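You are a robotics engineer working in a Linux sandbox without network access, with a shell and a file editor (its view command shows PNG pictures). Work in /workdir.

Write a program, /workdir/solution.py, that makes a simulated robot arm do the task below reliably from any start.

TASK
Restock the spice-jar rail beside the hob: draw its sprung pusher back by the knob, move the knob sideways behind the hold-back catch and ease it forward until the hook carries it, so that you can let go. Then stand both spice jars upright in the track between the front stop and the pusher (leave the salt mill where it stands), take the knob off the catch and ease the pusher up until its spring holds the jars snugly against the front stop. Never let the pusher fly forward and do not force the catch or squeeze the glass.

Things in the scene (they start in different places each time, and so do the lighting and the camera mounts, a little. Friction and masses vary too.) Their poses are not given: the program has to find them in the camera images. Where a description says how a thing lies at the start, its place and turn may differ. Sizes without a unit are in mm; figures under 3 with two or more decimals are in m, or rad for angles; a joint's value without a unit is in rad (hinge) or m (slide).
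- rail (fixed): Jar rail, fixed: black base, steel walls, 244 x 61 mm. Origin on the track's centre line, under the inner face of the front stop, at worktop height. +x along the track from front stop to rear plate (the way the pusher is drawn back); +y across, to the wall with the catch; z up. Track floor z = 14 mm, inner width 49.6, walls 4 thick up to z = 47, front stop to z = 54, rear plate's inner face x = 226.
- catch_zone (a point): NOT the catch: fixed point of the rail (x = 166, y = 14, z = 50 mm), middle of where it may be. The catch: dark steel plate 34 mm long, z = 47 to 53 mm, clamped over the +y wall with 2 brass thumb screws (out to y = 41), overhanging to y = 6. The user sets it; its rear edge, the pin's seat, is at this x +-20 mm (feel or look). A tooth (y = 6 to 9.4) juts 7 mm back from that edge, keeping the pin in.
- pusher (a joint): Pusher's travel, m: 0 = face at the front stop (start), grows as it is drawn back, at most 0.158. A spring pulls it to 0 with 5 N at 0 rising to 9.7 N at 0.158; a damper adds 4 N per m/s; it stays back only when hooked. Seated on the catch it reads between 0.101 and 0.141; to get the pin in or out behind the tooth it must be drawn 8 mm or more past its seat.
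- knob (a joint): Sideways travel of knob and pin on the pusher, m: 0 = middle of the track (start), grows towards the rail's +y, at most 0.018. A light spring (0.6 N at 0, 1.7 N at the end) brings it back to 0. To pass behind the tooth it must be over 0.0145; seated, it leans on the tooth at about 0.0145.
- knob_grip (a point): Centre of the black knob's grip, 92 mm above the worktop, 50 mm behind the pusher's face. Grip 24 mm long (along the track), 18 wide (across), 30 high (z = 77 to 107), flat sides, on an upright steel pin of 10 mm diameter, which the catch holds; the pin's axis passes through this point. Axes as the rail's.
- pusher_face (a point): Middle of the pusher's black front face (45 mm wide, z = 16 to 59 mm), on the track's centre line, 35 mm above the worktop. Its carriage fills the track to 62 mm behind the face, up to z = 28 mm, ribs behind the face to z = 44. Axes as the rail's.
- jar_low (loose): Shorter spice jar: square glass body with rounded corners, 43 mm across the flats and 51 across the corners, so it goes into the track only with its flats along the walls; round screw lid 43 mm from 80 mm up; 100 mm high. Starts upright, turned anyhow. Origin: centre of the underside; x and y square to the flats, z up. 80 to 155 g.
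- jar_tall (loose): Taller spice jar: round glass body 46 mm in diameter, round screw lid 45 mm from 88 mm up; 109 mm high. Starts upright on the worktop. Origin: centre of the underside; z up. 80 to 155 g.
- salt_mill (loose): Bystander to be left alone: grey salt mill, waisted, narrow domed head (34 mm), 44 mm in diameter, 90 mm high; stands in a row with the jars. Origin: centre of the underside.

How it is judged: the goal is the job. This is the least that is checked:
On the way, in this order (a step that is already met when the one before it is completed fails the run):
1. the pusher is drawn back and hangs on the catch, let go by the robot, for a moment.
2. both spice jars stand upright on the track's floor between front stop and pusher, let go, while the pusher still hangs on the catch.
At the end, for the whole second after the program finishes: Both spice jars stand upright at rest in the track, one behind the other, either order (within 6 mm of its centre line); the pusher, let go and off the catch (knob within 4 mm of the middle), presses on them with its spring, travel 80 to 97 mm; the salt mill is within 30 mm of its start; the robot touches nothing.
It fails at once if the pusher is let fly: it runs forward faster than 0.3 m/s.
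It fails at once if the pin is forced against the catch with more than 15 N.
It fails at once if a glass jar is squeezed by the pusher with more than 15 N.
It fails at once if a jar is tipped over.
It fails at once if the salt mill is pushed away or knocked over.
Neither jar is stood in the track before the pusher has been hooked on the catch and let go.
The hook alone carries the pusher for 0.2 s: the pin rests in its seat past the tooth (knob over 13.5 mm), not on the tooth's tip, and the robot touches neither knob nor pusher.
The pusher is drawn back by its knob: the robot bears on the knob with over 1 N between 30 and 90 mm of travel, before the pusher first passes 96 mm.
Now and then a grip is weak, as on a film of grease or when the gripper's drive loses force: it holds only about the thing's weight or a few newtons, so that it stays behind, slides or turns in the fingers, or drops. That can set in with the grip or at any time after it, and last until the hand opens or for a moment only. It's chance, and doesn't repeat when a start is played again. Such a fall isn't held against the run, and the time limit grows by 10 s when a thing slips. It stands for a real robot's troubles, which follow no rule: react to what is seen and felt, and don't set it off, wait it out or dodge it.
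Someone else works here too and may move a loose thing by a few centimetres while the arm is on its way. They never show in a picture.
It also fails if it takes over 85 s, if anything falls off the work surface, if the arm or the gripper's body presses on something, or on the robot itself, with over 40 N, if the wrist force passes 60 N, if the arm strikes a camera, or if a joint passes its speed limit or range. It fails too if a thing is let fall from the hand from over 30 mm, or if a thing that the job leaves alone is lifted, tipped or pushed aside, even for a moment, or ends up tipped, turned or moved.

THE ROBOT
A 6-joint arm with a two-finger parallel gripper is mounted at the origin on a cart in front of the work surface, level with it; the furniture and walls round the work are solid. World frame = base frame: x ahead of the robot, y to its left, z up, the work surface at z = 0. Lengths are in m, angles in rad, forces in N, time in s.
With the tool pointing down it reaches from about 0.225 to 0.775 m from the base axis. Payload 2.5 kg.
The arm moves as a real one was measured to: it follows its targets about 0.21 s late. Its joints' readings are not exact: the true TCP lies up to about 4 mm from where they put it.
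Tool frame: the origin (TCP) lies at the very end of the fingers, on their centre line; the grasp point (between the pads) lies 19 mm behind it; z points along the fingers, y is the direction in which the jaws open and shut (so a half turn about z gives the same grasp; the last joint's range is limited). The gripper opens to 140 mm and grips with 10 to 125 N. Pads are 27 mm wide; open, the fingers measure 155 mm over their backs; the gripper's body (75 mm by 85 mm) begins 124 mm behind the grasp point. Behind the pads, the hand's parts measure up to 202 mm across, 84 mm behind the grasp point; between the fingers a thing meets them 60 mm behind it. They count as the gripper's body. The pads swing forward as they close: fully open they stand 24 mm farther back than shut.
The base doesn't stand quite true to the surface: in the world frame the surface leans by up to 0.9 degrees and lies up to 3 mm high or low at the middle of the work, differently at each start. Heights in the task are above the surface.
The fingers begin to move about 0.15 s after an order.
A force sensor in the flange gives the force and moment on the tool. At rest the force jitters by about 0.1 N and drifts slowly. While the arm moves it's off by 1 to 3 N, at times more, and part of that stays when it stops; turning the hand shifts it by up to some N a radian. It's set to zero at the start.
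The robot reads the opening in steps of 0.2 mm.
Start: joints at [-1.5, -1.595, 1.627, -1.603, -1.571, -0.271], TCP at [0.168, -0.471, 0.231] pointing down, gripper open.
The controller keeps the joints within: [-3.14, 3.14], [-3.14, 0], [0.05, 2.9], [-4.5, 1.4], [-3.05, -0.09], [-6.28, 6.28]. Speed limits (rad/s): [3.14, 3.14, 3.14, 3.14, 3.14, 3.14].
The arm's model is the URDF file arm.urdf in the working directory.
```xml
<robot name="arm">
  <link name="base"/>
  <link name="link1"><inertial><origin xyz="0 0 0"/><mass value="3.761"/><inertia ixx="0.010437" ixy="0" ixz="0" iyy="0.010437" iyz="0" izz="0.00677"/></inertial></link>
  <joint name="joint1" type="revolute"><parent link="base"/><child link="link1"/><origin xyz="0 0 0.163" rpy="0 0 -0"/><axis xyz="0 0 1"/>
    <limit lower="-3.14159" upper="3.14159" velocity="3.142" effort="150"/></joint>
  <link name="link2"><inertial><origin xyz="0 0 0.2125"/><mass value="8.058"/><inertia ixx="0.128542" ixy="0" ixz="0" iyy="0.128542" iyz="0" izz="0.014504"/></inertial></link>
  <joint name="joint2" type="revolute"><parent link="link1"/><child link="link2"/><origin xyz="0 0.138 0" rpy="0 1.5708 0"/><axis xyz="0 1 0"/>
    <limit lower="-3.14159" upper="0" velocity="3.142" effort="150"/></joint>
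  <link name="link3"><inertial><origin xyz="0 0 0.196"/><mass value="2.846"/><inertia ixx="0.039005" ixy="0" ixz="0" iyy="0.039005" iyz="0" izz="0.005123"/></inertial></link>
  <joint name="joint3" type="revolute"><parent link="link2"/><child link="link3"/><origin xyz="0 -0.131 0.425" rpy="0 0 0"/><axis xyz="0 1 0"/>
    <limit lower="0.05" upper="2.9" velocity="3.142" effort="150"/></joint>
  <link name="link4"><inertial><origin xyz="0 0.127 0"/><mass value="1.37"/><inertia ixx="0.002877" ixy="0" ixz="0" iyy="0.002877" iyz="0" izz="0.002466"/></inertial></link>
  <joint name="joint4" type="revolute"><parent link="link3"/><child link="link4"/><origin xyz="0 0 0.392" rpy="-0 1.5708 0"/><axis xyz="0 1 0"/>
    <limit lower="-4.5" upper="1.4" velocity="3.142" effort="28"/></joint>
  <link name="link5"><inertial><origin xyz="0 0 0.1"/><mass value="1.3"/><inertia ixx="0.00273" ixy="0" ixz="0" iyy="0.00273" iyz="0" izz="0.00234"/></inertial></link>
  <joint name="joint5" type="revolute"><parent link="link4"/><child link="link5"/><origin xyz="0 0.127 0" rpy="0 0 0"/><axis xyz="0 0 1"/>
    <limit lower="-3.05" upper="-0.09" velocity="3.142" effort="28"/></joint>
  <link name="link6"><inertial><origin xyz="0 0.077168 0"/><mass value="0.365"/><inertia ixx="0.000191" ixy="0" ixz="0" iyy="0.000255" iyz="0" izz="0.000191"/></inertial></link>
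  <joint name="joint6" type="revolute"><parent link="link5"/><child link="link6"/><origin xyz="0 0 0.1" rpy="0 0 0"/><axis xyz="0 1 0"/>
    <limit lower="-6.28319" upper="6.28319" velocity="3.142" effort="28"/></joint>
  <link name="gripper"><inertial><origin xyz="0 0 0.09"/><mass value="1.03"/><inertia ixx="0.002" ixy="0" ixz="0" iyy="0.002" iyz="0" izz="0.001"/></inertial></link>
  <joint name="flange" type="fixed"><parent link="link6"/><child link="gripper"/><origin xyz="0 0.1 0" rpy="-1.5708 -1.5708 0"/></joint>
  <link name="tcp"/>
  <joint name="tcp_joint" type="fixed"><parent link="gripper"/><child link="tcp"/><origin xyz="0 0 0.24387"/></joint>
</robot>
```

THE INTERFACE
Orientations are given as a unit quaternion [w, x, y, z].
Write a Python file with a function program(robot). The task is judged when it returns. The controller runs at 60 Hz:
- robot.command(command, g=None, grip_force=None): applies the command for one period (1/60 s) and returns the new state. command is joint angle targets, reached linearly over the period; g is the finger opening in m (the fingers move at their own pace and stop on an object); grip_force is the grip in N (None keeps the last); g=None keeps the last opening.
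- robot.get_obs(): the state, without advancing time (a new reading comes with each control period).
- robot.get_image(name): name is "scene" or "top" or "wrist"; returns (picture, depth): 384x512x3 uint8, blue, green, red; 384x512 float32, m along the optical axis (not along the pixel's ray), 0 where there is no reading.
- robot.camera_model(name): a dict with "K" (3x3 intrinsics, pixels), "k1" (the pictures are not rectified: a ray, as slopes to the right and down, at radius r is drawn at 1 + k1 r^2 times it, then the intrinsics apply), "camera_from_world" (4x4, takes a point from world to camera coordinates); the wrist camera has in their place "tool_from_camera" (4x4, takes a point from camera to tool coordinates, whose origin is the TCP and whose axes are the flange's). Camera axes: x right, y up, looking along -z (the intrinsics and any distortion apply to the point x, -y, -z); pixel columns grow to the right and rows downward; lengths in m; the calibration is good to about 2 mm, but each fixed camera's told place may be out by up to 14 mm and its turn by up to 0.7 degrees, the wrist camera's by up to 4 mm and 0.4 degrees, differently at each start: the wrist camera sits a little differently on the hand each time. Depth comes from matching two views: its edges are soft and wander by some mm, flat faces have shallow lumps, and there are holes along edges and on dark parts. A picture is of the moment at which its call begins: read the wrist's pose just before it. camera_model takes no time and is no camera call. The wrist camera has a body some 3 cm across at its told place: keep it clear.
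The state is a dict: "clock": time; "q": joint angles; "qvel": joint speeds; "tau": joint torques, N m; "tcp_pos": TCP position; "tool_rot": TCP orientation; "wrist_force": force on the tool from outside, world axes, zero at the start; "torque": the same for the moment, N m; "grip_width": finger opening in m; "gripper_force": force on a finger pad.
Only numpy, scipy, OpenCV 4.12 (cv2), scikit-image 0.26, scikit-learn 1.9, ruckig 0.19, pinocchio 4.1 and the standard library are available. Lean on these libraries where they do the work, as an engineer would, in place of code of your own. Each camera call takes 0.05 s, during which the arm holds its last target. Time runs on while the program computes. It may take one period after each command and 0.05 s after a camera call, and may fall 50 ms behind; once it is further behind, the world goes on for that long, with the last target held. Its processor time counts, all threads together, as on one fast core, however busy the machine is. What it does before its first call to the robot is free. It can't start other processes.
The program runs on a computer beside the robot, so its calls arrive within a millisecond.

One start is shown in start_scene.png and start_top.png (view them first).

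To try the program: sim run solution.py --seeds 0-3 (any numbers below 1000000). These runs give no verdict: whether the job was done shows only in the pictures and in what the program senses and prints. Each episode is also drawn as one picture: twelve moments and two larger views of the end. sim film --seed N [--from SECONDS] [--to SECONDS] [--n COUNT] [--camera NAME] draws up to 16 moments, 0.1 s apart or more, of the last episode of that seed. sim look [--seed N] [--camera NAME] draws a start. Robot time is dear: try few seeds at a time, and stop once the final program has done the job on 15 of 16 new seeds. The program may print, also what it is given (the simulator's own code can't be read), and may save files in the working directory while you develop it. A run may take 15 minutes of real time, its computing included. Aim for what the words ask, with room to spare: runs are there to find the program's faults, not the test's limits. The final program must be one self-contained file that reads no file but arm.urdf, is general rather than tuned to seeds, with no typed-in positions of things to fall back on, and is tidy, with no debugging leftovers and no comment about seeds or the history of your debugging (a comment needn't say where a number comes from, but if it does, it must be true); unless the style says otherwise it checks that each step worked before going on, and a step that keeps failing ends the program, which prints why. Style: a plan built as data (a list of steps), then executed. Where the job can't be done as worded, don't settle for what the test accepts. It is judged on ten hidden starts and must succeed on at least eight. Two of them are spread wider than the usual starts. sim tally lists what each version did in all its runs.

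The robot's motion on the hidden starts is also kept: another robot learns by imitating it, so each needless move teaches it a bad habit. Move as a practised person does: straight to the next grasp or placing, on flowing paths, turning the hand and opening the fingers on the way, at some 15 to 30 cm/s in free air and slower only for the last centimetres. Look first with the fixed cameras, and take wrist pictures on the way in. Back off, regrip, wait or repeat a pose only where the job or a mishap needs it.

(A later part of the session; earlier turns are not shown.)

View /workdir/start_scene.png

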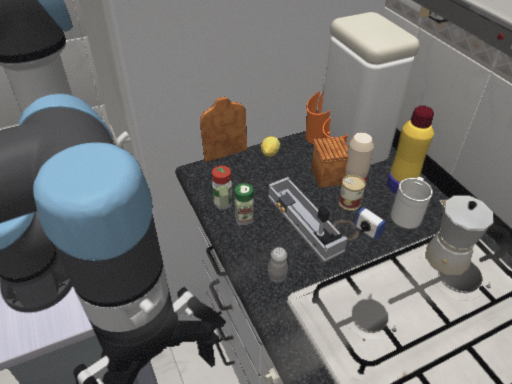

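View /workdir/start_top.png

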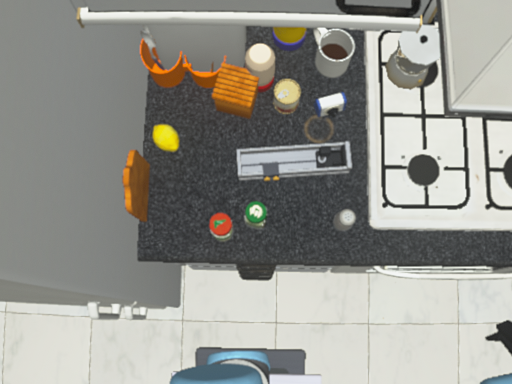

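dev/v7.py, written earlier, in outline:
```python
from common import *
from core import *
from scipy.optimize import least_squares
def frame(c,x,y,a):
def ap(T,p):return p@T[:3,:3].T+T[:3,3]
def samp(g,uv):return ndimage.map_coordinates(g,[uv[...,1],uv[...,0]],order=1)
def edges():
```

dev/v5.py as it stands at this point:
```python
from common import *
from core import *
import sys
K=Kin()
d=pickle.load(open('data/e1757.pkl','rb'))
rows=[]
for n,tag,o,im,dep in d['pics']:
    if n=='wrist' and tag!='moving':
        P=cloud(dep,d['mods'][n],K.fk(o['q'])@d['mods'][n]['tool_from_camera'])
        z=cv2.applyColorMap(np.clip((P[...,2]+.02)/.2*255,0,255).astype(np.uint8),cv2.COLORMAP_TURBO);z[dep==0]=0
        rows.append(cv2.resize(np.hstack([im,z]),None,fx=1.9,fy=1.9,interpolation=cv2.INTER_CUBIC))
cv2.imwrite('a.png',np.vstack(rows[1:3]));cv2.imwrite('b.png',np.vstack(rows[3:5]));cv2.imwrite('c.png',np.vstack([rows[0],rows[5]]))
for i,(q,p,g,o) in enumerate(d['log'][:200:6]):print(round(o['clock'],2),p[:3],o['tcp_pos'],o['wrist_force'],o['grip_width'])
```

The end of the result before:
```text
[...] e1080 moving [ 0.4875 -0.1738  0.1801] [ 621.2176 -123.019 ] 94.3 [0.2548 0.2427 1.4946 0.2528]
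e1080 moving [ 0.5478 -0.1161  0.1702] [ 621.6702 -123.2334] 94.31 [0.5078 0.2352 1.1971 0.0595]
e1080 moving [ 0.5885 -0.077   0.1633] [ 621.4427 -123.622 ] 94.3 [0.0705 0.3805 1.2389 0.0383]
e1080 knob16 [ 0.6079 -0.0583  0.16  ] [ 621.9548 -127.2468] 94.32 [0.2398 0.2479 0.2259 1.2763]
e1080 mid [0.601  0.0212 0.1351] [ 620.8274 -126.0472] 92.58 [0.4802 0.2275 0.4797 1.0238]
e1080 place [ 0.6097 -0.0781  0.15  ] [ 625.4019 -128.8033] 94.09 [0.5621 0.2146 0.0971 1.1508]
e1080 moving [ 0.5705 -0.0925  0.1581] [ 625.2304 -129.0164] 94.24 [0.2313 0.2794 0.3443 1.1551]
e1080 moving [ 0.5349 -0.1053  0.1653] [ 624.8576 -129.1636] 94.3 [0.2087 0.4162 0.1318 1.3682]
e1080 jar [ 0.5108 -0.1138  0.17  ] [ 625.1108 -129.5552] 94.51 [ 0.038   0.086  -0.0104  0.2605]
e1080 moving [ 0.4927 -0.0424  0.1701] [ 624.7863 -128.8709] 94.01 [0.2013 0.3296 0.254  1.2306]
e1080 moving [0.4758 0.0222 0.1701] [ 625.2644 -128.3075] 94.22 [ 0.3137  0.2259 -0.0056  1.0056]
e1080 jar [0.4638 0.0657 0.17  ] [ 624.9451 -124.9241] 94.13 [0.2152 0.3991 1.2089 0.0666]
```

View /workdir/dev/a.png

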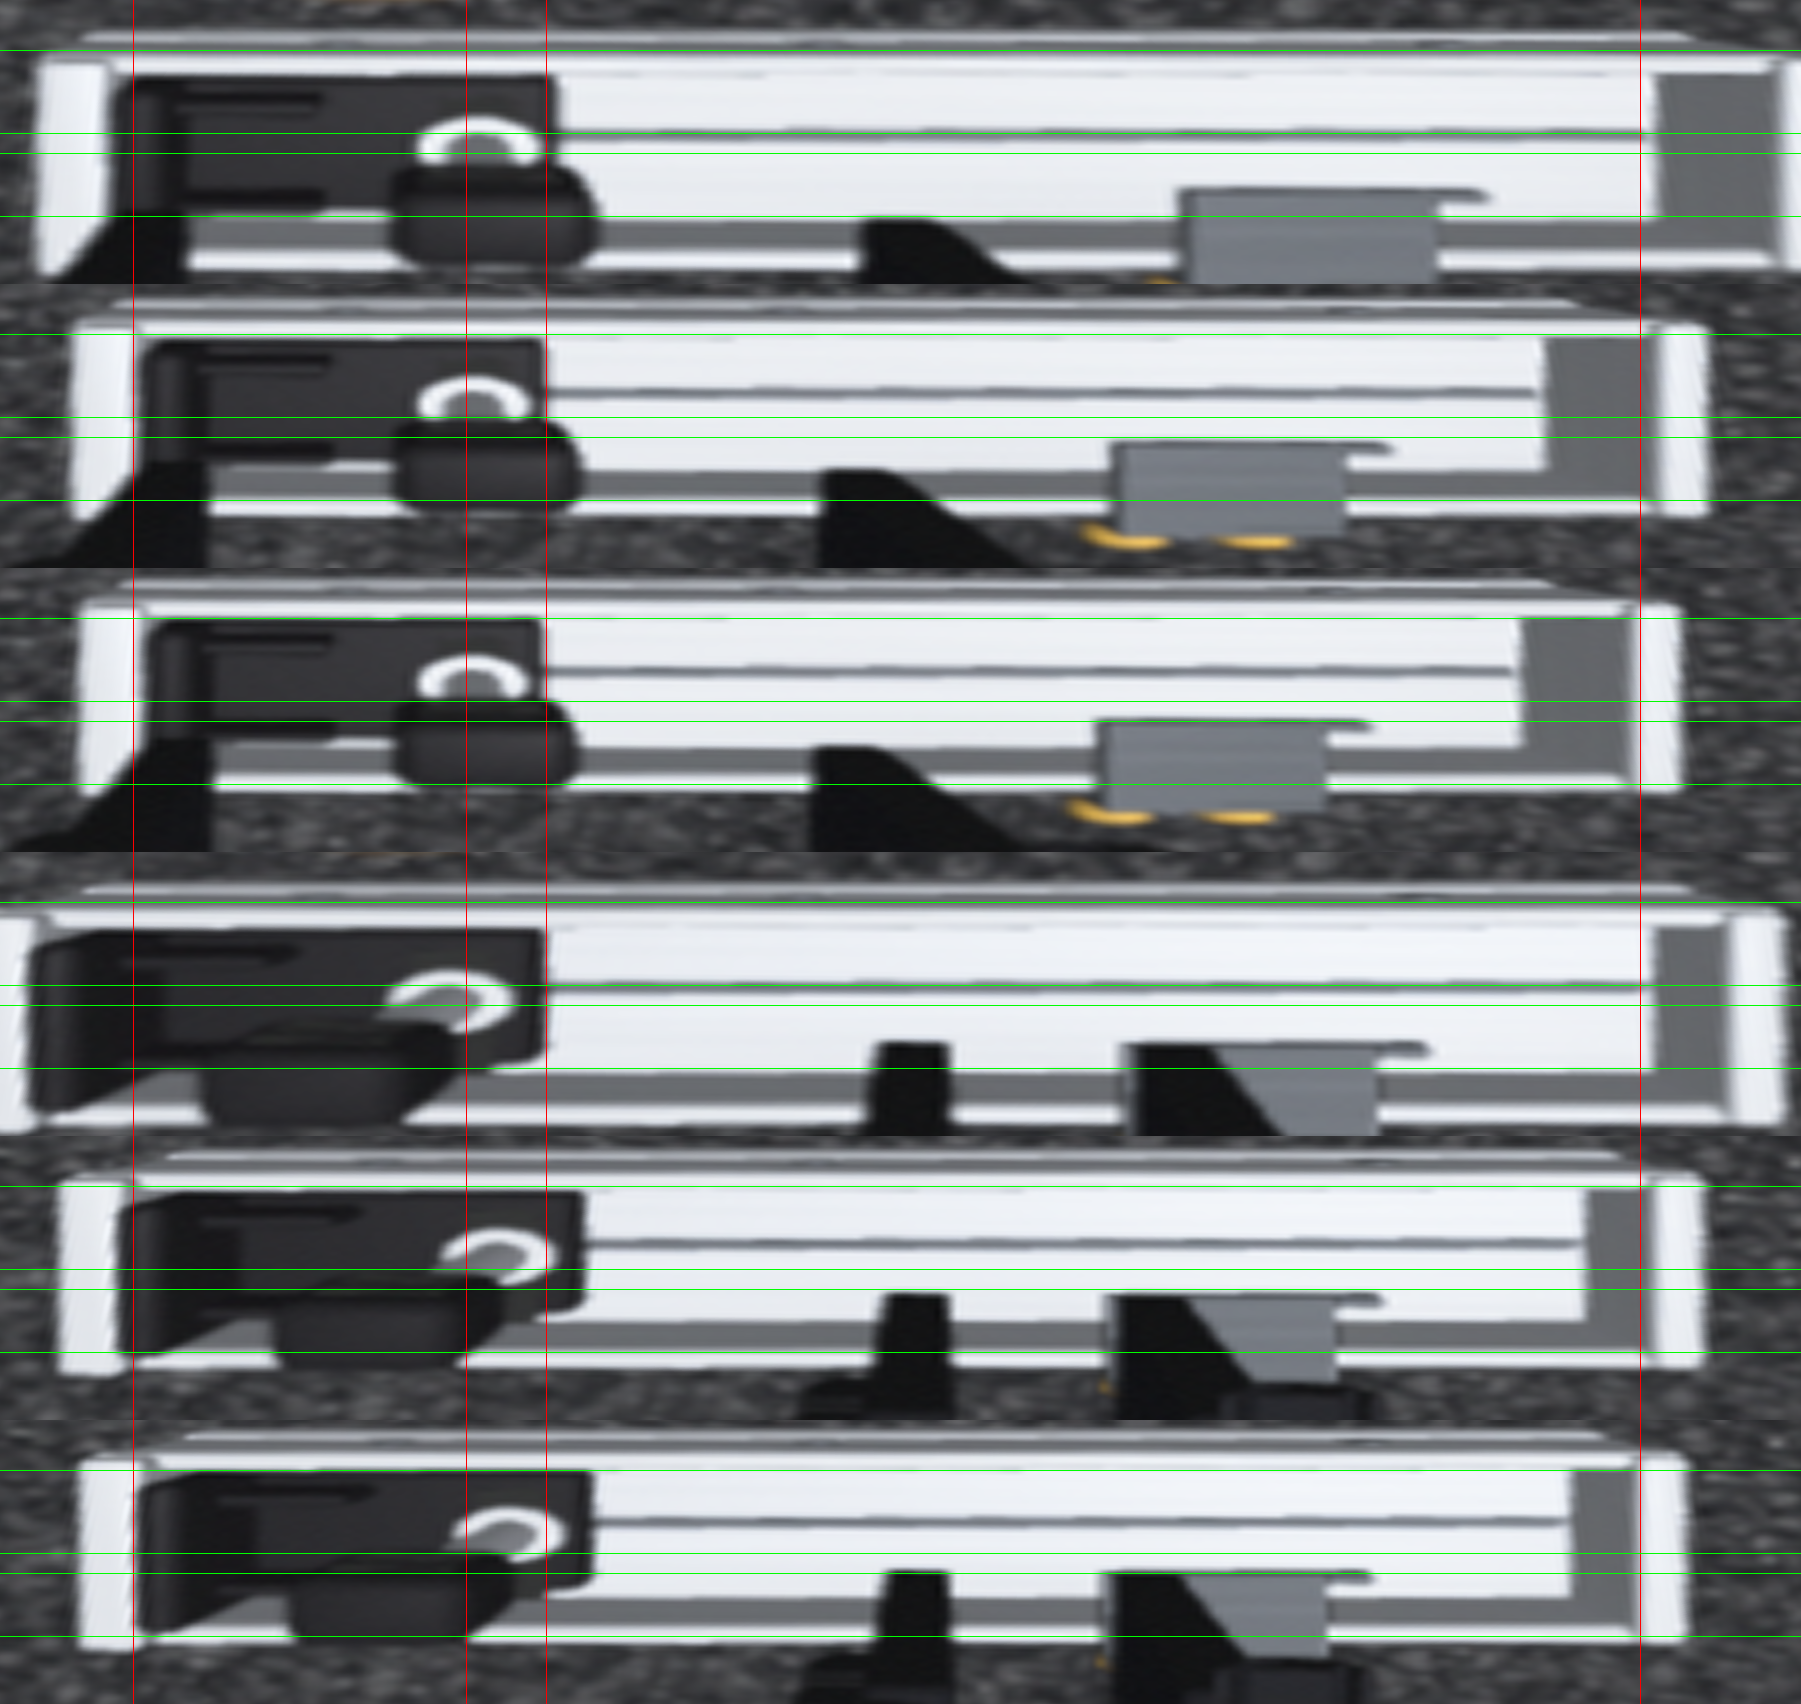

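```bash
cd /workdir/dev; cat > v8.py <<'E'
from v7 import *
def back(w):return .1*(np.cos(np.radians(2.8))-np.sqrt(1-(w/.2-.0488)**2))
def fing(g,L,Tt,w):
    z=-back(w);F=[]
    for s in (1,-1):
        F+=[(x,s*w/2,z,0,-s,0) for x in np.linspace(-.009,.010,8)]+[(.0135,s*(w/2+y),z,1,0,0) for y in (.002,.0035,.005)]
    F=np.array(F);d=np.zeros(3);Ti=np.linalg.inv(Tt)
    for rng in (.008,.004,.002):
        s=np.linspace(-rng,rng,int(rng/.0002)*2+1);pts=F[:,None,:3]+d+s[None,:,None]*F[:,None,3:]
        v=samp(g,L.project(ap(Ti,pts)))
        v=np.minimum(v,45)
        gr=ndimage.gaussian_filter1d(v,2.5,axis=1,order=1);off=s[gr.argmax(1)]
        ray=F[:,:3]+d-Tt[:3,3];ray/=ray[:,2:]
        A=np.c_[F[:,3:5],-(ray[:,:2]*F[:,3:5]).sum(1)]
        r=least_squares(lambda e:np.r_[A@e-off,(d[2]+e[2])*.05],np.zeros(3),loss='cauchy',f_scale=rng/8);d+=r.x
    ray=-Tt[:3,3]/-Tt[2,3]
    return d*1e3,(d[:2]-d[2]*ray[:2])*1e3,np.std(r.fun)*1e3
def jaryaw(P,dep,c,xy,zt):
    Z=P[...,2]-P[...,0]*c[0]-P[...,1]*c[1]-c[2]
    near=(np.hypot(P[...,0]-xy[0],P[...,1]-xy[1])<.045)&(dep>0)
    lid=near&(abs(Z-zt)<.004)
    if lid.sum()<300:return None
    ctr=P[lid][:,:2].mean(0);side=near&(Z>.012)&(Z<.072);p=P[side][:,:2]-ctr;p=p[np.hypot(*p.T)<.032]
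    if len(p)<20:return ctr,lid.sum(),len(p)
    out=[]
    for a in np.radians(np.arange(0,90,2)):
        q=np.abs(p@np.array([[np.cos(a),-np.sin(a)],[np.sin(a),np.cos(a)]]))-.0097
        sd=np.hypot(*np.maximum(q,0).T)+np.minimum(q.max(1),0)-.0118
        out.append(np.mean(np.minimum(abs(sd-np.median(sd)),.003)))
    out=np.array(out)*1e3
    return (ctr*1e3).round(1),lid.sum(),np.median(Z[lid]).round(4),len(p),2*out.argmin(),out.min().round(2),out.max().round(2)
for f in ('e1757','e1080'):
    d=pickle.load(open(f'data/{f}.pkl','rb'));L=Lens(d['mods']['wrist'])
    xy=[t[0] for t in d['survey'][2] if t[2]>200 and t[1]<.105][0]
    for j,(n,tag,o,im,dep) in enumerate(d['pics']):
        if n=='wrist':
            print(f,tag,round(o['grip_width'],4),*fing(im.mean(2),L,d['mods'][n]['tool_from_camera'],o['grip_width']))
    for j,(n,tag,o,im,dep) in enumerate(d['pics']):
        if n=='wrist' and j>1:
            Tc=K.fk(o['q'])@d['mods'][n]['tool_from_camera'];P=cloud(dep,d['mods'][n],Tc)
            ok=(dep>0)&(P[...,0]>.4)&(P[...,0]<.8)&(P[...,1]>-.24)&(P[...,1]<.22);c=fit_plane(P[ok])
            print('   jar',tag,(Tc[:2,3]-xy).round(3),jaryaw(P,dep,c,xy,.1))
E
python3 v8.py
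```

```text
e1757 start 0.14 [-1.4419  1.5341 -4.0188] [-2.8339  1.2765] 0.2717504189104688
e1757 moving 0.06 [-1.3591  1.6035 -5.1311] [-3.1365  1.2746] 0.44338634792882525
e1757 moving 0.06 [-0.86    1.2502 -5.1801] [-2.6543  0.9182] 0.3418662292181841
e1757 moving 0.06 [-0.9643  1.2893 -4.3405] [-2.4679  1.011 ] 0.14107777109923747
e1757 moving 0.06 [-1.5374  1.1771 -3.9785] [-2.9155  0.9221] 0.2861286851762979
e1757 knob16 0.06 [-1.8232  1.3905 -4.6743] [-3.4423  1.0909] 0.5805827394781207
e1757 mid 0.0181 [  1.7694   1.7647 -16.5978] [-3.98    0.7007] 0.4010930869942167
e1757 place 0.043 [-0.3273  1.9435 -9.3537] [-3.5673  1.3438] 0.14866420275998218
e1757 moving 0.075 [-0.2648  1.0032 -5.9204] [-2.3156  0.6237] 0.23672144369924794
e1757 moving 0.075 [-2.2479  1.1832 -3.9574] [-3.6187  0.9295] 0.4945220529392602
e1757 jar 0.075 [-1.1372  1.2499 -4.1703] [-2.5817  0.9826] 0.160387642401337
e1757 moving 0.075 [-1.1773  1.3037 -4.0705] [-2.5873  1.0428] 0.26237282582117727
e1757 moving 0.075 [-1.3284  1.2607 -3.3648] [-2.494  1.045] 0.2017557781992792
e1757 jar 0.075 [-1.5363  1.1525 -2.4891] [-2.3985  0.9929] 0.22220539586819887
   jar moving [-0.018 -0.209] (array([ 480.9, -144.1]), np.int64(855), np.float64(0.1003), 664, np.int64(70), np.float64(0.96), np.float64(1.87))
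   jar moving [ 0.078 -0.133] None
   jar moving [ 0.148 -0.075] (array([ 484., -143.]), np.int64(911), np.float64(0.1003), 594, np.int64(68), np.float64(0.77), np.float64(2.07))
   jar moving [ 0.195 -0.036] (array([ 491.1, -135.4]), np.int64(387), np.float64(0.1004), 645, np.int64(76), np.float64(1.62), np.float64(2.48))
   jar knob16 [ 0.216 -0.016] None
   jar mid [0.23  0.062] None
   jar place [ 0.112 -0.082] (array([ 484.9, -141.4]), np.int64(1261), np.float64(0.1006), 691, np.int64(66), np.float64(0.89), np.float64(2.0))
   jar moving [0.096 0.009] (array([ 484.6, -139.7]), np.int64(1419), np.float64(0.1005), 538, np.int64(64), np.float64(0.66), np.float64(2.06))
   jar moving [0.082 0.091] (array([ 485. , -138.1]), np.int64(1584), np.float64(0.1005), 718, np.int64(66), np.float64(0.72), np.float64(2.06))
   jar jar [0.071 0.147] None
   jar moving [0.038 0.057] (array([ 484., -139.]), np.int64(1430), np.float64(0.1005), 350, np.int64(70), np.float64(0.73), np.float64(2.07))
   jar moving [ 0.007 -0.023] (array([ 483.2, -140.3]), np.int64(1203), np.float64(0.1005), 108, np.int64(68), np.float64(1.47), np.float64(1.98))
   jar jar [-0.014 -0.077] (array([ 482.6, -141.2]), np.int64(1080), np.float64(0.1006), 269, np.int64(68), np.float64(0.7), np.float64(2.08))
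e1080 start 0.14 [ -0.3929   6.9457 -23.8479] [-8.6538  5.4172] 1.1017814298631854
e1080 moving 0.06 [ 0.9546 -1.8168 -8.6661] [-2.0473 -2.3723] 0.9057450723398096
e1080 moving 0.06 [-0.5279 -2.301  -3.3325] [-1.6822 -2.5146] 0.1417646625753638
e1080 moving 0.06 [-0.5259 -2.0043 -4.5288] [-2.0946 -2.2946] 0.22080898621469502
e1080 moving 0.06 [-0.3877 -2.2056 -4.4219] [-1.9194 -2.489 ] 0.1778722650731761
e1080 knob16 0.06 [-0.8513 -2.1828 -4.1381] [-2.2848 -2.4481] 0.20599393589333295
e1080 mid 0.0181 [-3.4945 -3.4321  2.5228] [-2.6206 -3.2704] 0.6633024594188573
e1080 place 0.043 [ 1.0982 -2.099  -9.9782] [-2.3582 -2.7385] 0.16088425585740174
e1080 moving 0.075 [-0.6344 -2.336  -2.802 ] [-1.605  -2.5156] 0.3142191994769432
e1080 moving 0.075 [ 0.1215 -2.5853 -5.3248] [-1.723  -2.9266] 0.37100926001237894
e1080 jar 0.075 [ 0.1134 -2.2373 -6.0711] [-1.9896 -2.6265] 0.3273731030396597
e1080 moving 0.075 [-0.8536 -2.2311 -3.1852] [-1.9569 -2.4353] 0.13430410795114633
e1080 moving 0.075 [-0.5166 -2.1817 -4.0001] [-1.9022 -2.4381] 0.5094752315558907
e1080 jar 0.075 [-0.7167 -2.1411 -3.3375] [-1.8728 -2.355 ] 0.6350359734679805
   jar moving [-0.045 -0.188] (array([ 522.7, -134.2]), np.int64(956), np.float64(0.1003), 599, np.int64(42), np.float64(0.78), np.float64(2.05))
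   jar moving [ 0.047 -0.095] (array([ 524.4, -132.6]), np.int64(1053), np.float64(0.1004), 246, np.int64(44), np.float64(0.8), np.float64(2.09))
   jar moving [ 0.113 -0.024] (array([ 525.5, -129.4]), np.int64(904), np.float64(0.1005), 360, np.int64(34), np.float64(1.42), np.float64(1.87))
   jar moving [0.156 0.025] None
   jar knob16 [0.176 0.048] None
   jar mid [0.169 0.128] (array([ 526.3, -128.7]), np.int64(1078), np.float64(0.1003), 946, np.int64(44), np.float64(0.8), np.float64(2.06))
   jar place [ 0.092 -0.043] (array([ 528.1, -133.1]), np.int64(1298), np.float64(0.1004), 125, np.int64(42), np.float64(0.9), np.float64(1.95))
   jar moving [ 0.05  -0.057] (array([ 527.4, -133.3]), np.int64(1229), np.float64(0.1005), 60, np.int64(86), np.float64(1.24), np.float64(1.84))
   jar moving [ 0.012 -0.069] (array([ 526.8, -133.8]), np.int64(1160), np.float64(0.1005), 96, np.int64(46), np.float64(0.83), np.float64(1.95))
   jar jar [-0.014 -0.077] (array([ 526.3, -134.1]), np.int64(1121), np.float64(0.1005), 173, np.int64(42), np.float64(0.64), np.float64(2.04))
   jar moving [-0.032 -0.006] (array([ 526.4, -132.9]), np.int64(1289), np.float64(0.1004), 191, np.int64(46), np.float64(0.74), np.float64(1.98))
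   jar moving [-0.049  0.059] (array([ 526.4, -131.6]), np.int64(1469), np.float64(0.1003), 461, np.int64(46), np.float64(0.57), np.float64(2.11))
   jar jar [-0.061  0.102] (array([ 526.4, -125.7]), np.int64(1155), np.float64(0.1003), 731, np.int64(40), np.float64(1.24), np.float64(2.03))
```

```bash
cd /workdir/dev; cat > v9.py <<'E'
from v7 import *
from scipy import signal
d=pickle.load(open('data/e1757.pkl','rb'))
t=np.array([o['clock'] for *_,o in d['log']]);Q=np.array([l[0] for l in d['log']]);M=np.array([l[3]['q'] for l in d['log']])
tt=np.arange(t[0],t[-1],1/600)
# command staircase with holds
tc=np.c_[t-1/60+1e-6,t].ravel();Qc=np.stack([np.vstack([Q[:1],Q[:-1]]),Q],1).reshape(-1,6)
for j in (0,1,2,3,5):
    u=np.interp(tt,tc,Qc[:,j])-Q[0,j]
    def f(p):
        y=np.interp(tt-p[0],tt,u)
        for T in p[1:]:
            a=np.exp(-1/600/T);y=signal.lfilter([1-a],[1,-a],y)
        return np.interp(t,tt,y)+Q[0,j]-M[:,j]
    r=least_squares(f,[.05,.1,.04],bounds=(1e-3,1));print(j,r.x,r.fun.std())
img=np.zeros((900,1800,3),np.uint8)
for n,tag,o,im,dep in d['pics']:
    if n=='wrist' and tag in('jar','place','start'):
        P=cloud(dep,d['mods'][n],d['mods'][n]['tool_from_camera']);P=P[(dep>0)&(P[...,2]<.003)]
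        col={'jar':(0,255,0),'place':(255,100,100),'start':(0,0,255)}[tag]
        for a,x0 in((1,600),(0,1500)):
            u=(P[:,a]*5000+x0).astype(int);v=(P[:,2]*5000+850).astype(int);k=(u>=0)&(u<1800)&(v>=0)&(v<900);img[v[k],u[k]]=col
for z in range(0,170,20):cv2.line(img,(0,850-z*5),(1800,850-z*5),(90,90,90));cv2.putText(img,str(z),(0,850-z*5),0,.5,(255,255,255))
for y in range(-120,240,20):cv2.line(img,(600+y*5,0),(600+y*5,900),(90,90,90));cv2.putText(img,str(y if y<130 else y-180),(600+y*5,890),0,.5,(255,255,255))
cv2.imwrite('a.png',img)
for n,tag,o,im,dep in d['pics']:
    if n=='top' and tag!='start':
        P=cloud(dep,d['mods'][n]);c=d['survey'][0];P[...,2]-=c[2]+c[0]*.6
        k=(dep>0)&(np.hypot(P[...,0]-o['tcp_pos'][0],P[...,1]-o['tcp_pos'][1])<.07)&(P[...,2]>o['tcp_pos'][2]+.3)&(im[...,0]>im[...,2]+30)
        p=P[k]-o['tcp_pos'];print(tag,np.percentile(p,[2,50,98],axis=0))
E
python3 v9.py
```

View /workdir/dev/a.png

```text
0 [0.042  0.102  0.0549] 5.430918043918159e-05
1 [0.0406 0.1011 0.0573] 4.373000882150714e-05
2 [0.0393 0.105  0.0546] 2.5852919025126006e-05
3 [0.0334 0.1041 0.0613] 2.101857033751637e-05
5 [0.0363 0.1053 0.0574] 2.379920740285919e-05
knob16 [[-0.0304 -0.0403  0.3661]
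 [ 0.0031  0.001   0.396 ]
 [ 0.0494  0.0374  0.436 ]]
jar [[-0.0284 -0.0338  0.3691]
 [ 0.0006 -0.0035  0.3959]
 [ 0.0372  0.0291  0.3994]]
jar [[-0.0302 -0.0305  0.3684]
 [-0.      0.0032  0.3959]
 [ 0.0359  0.0362  0.3997]]
```

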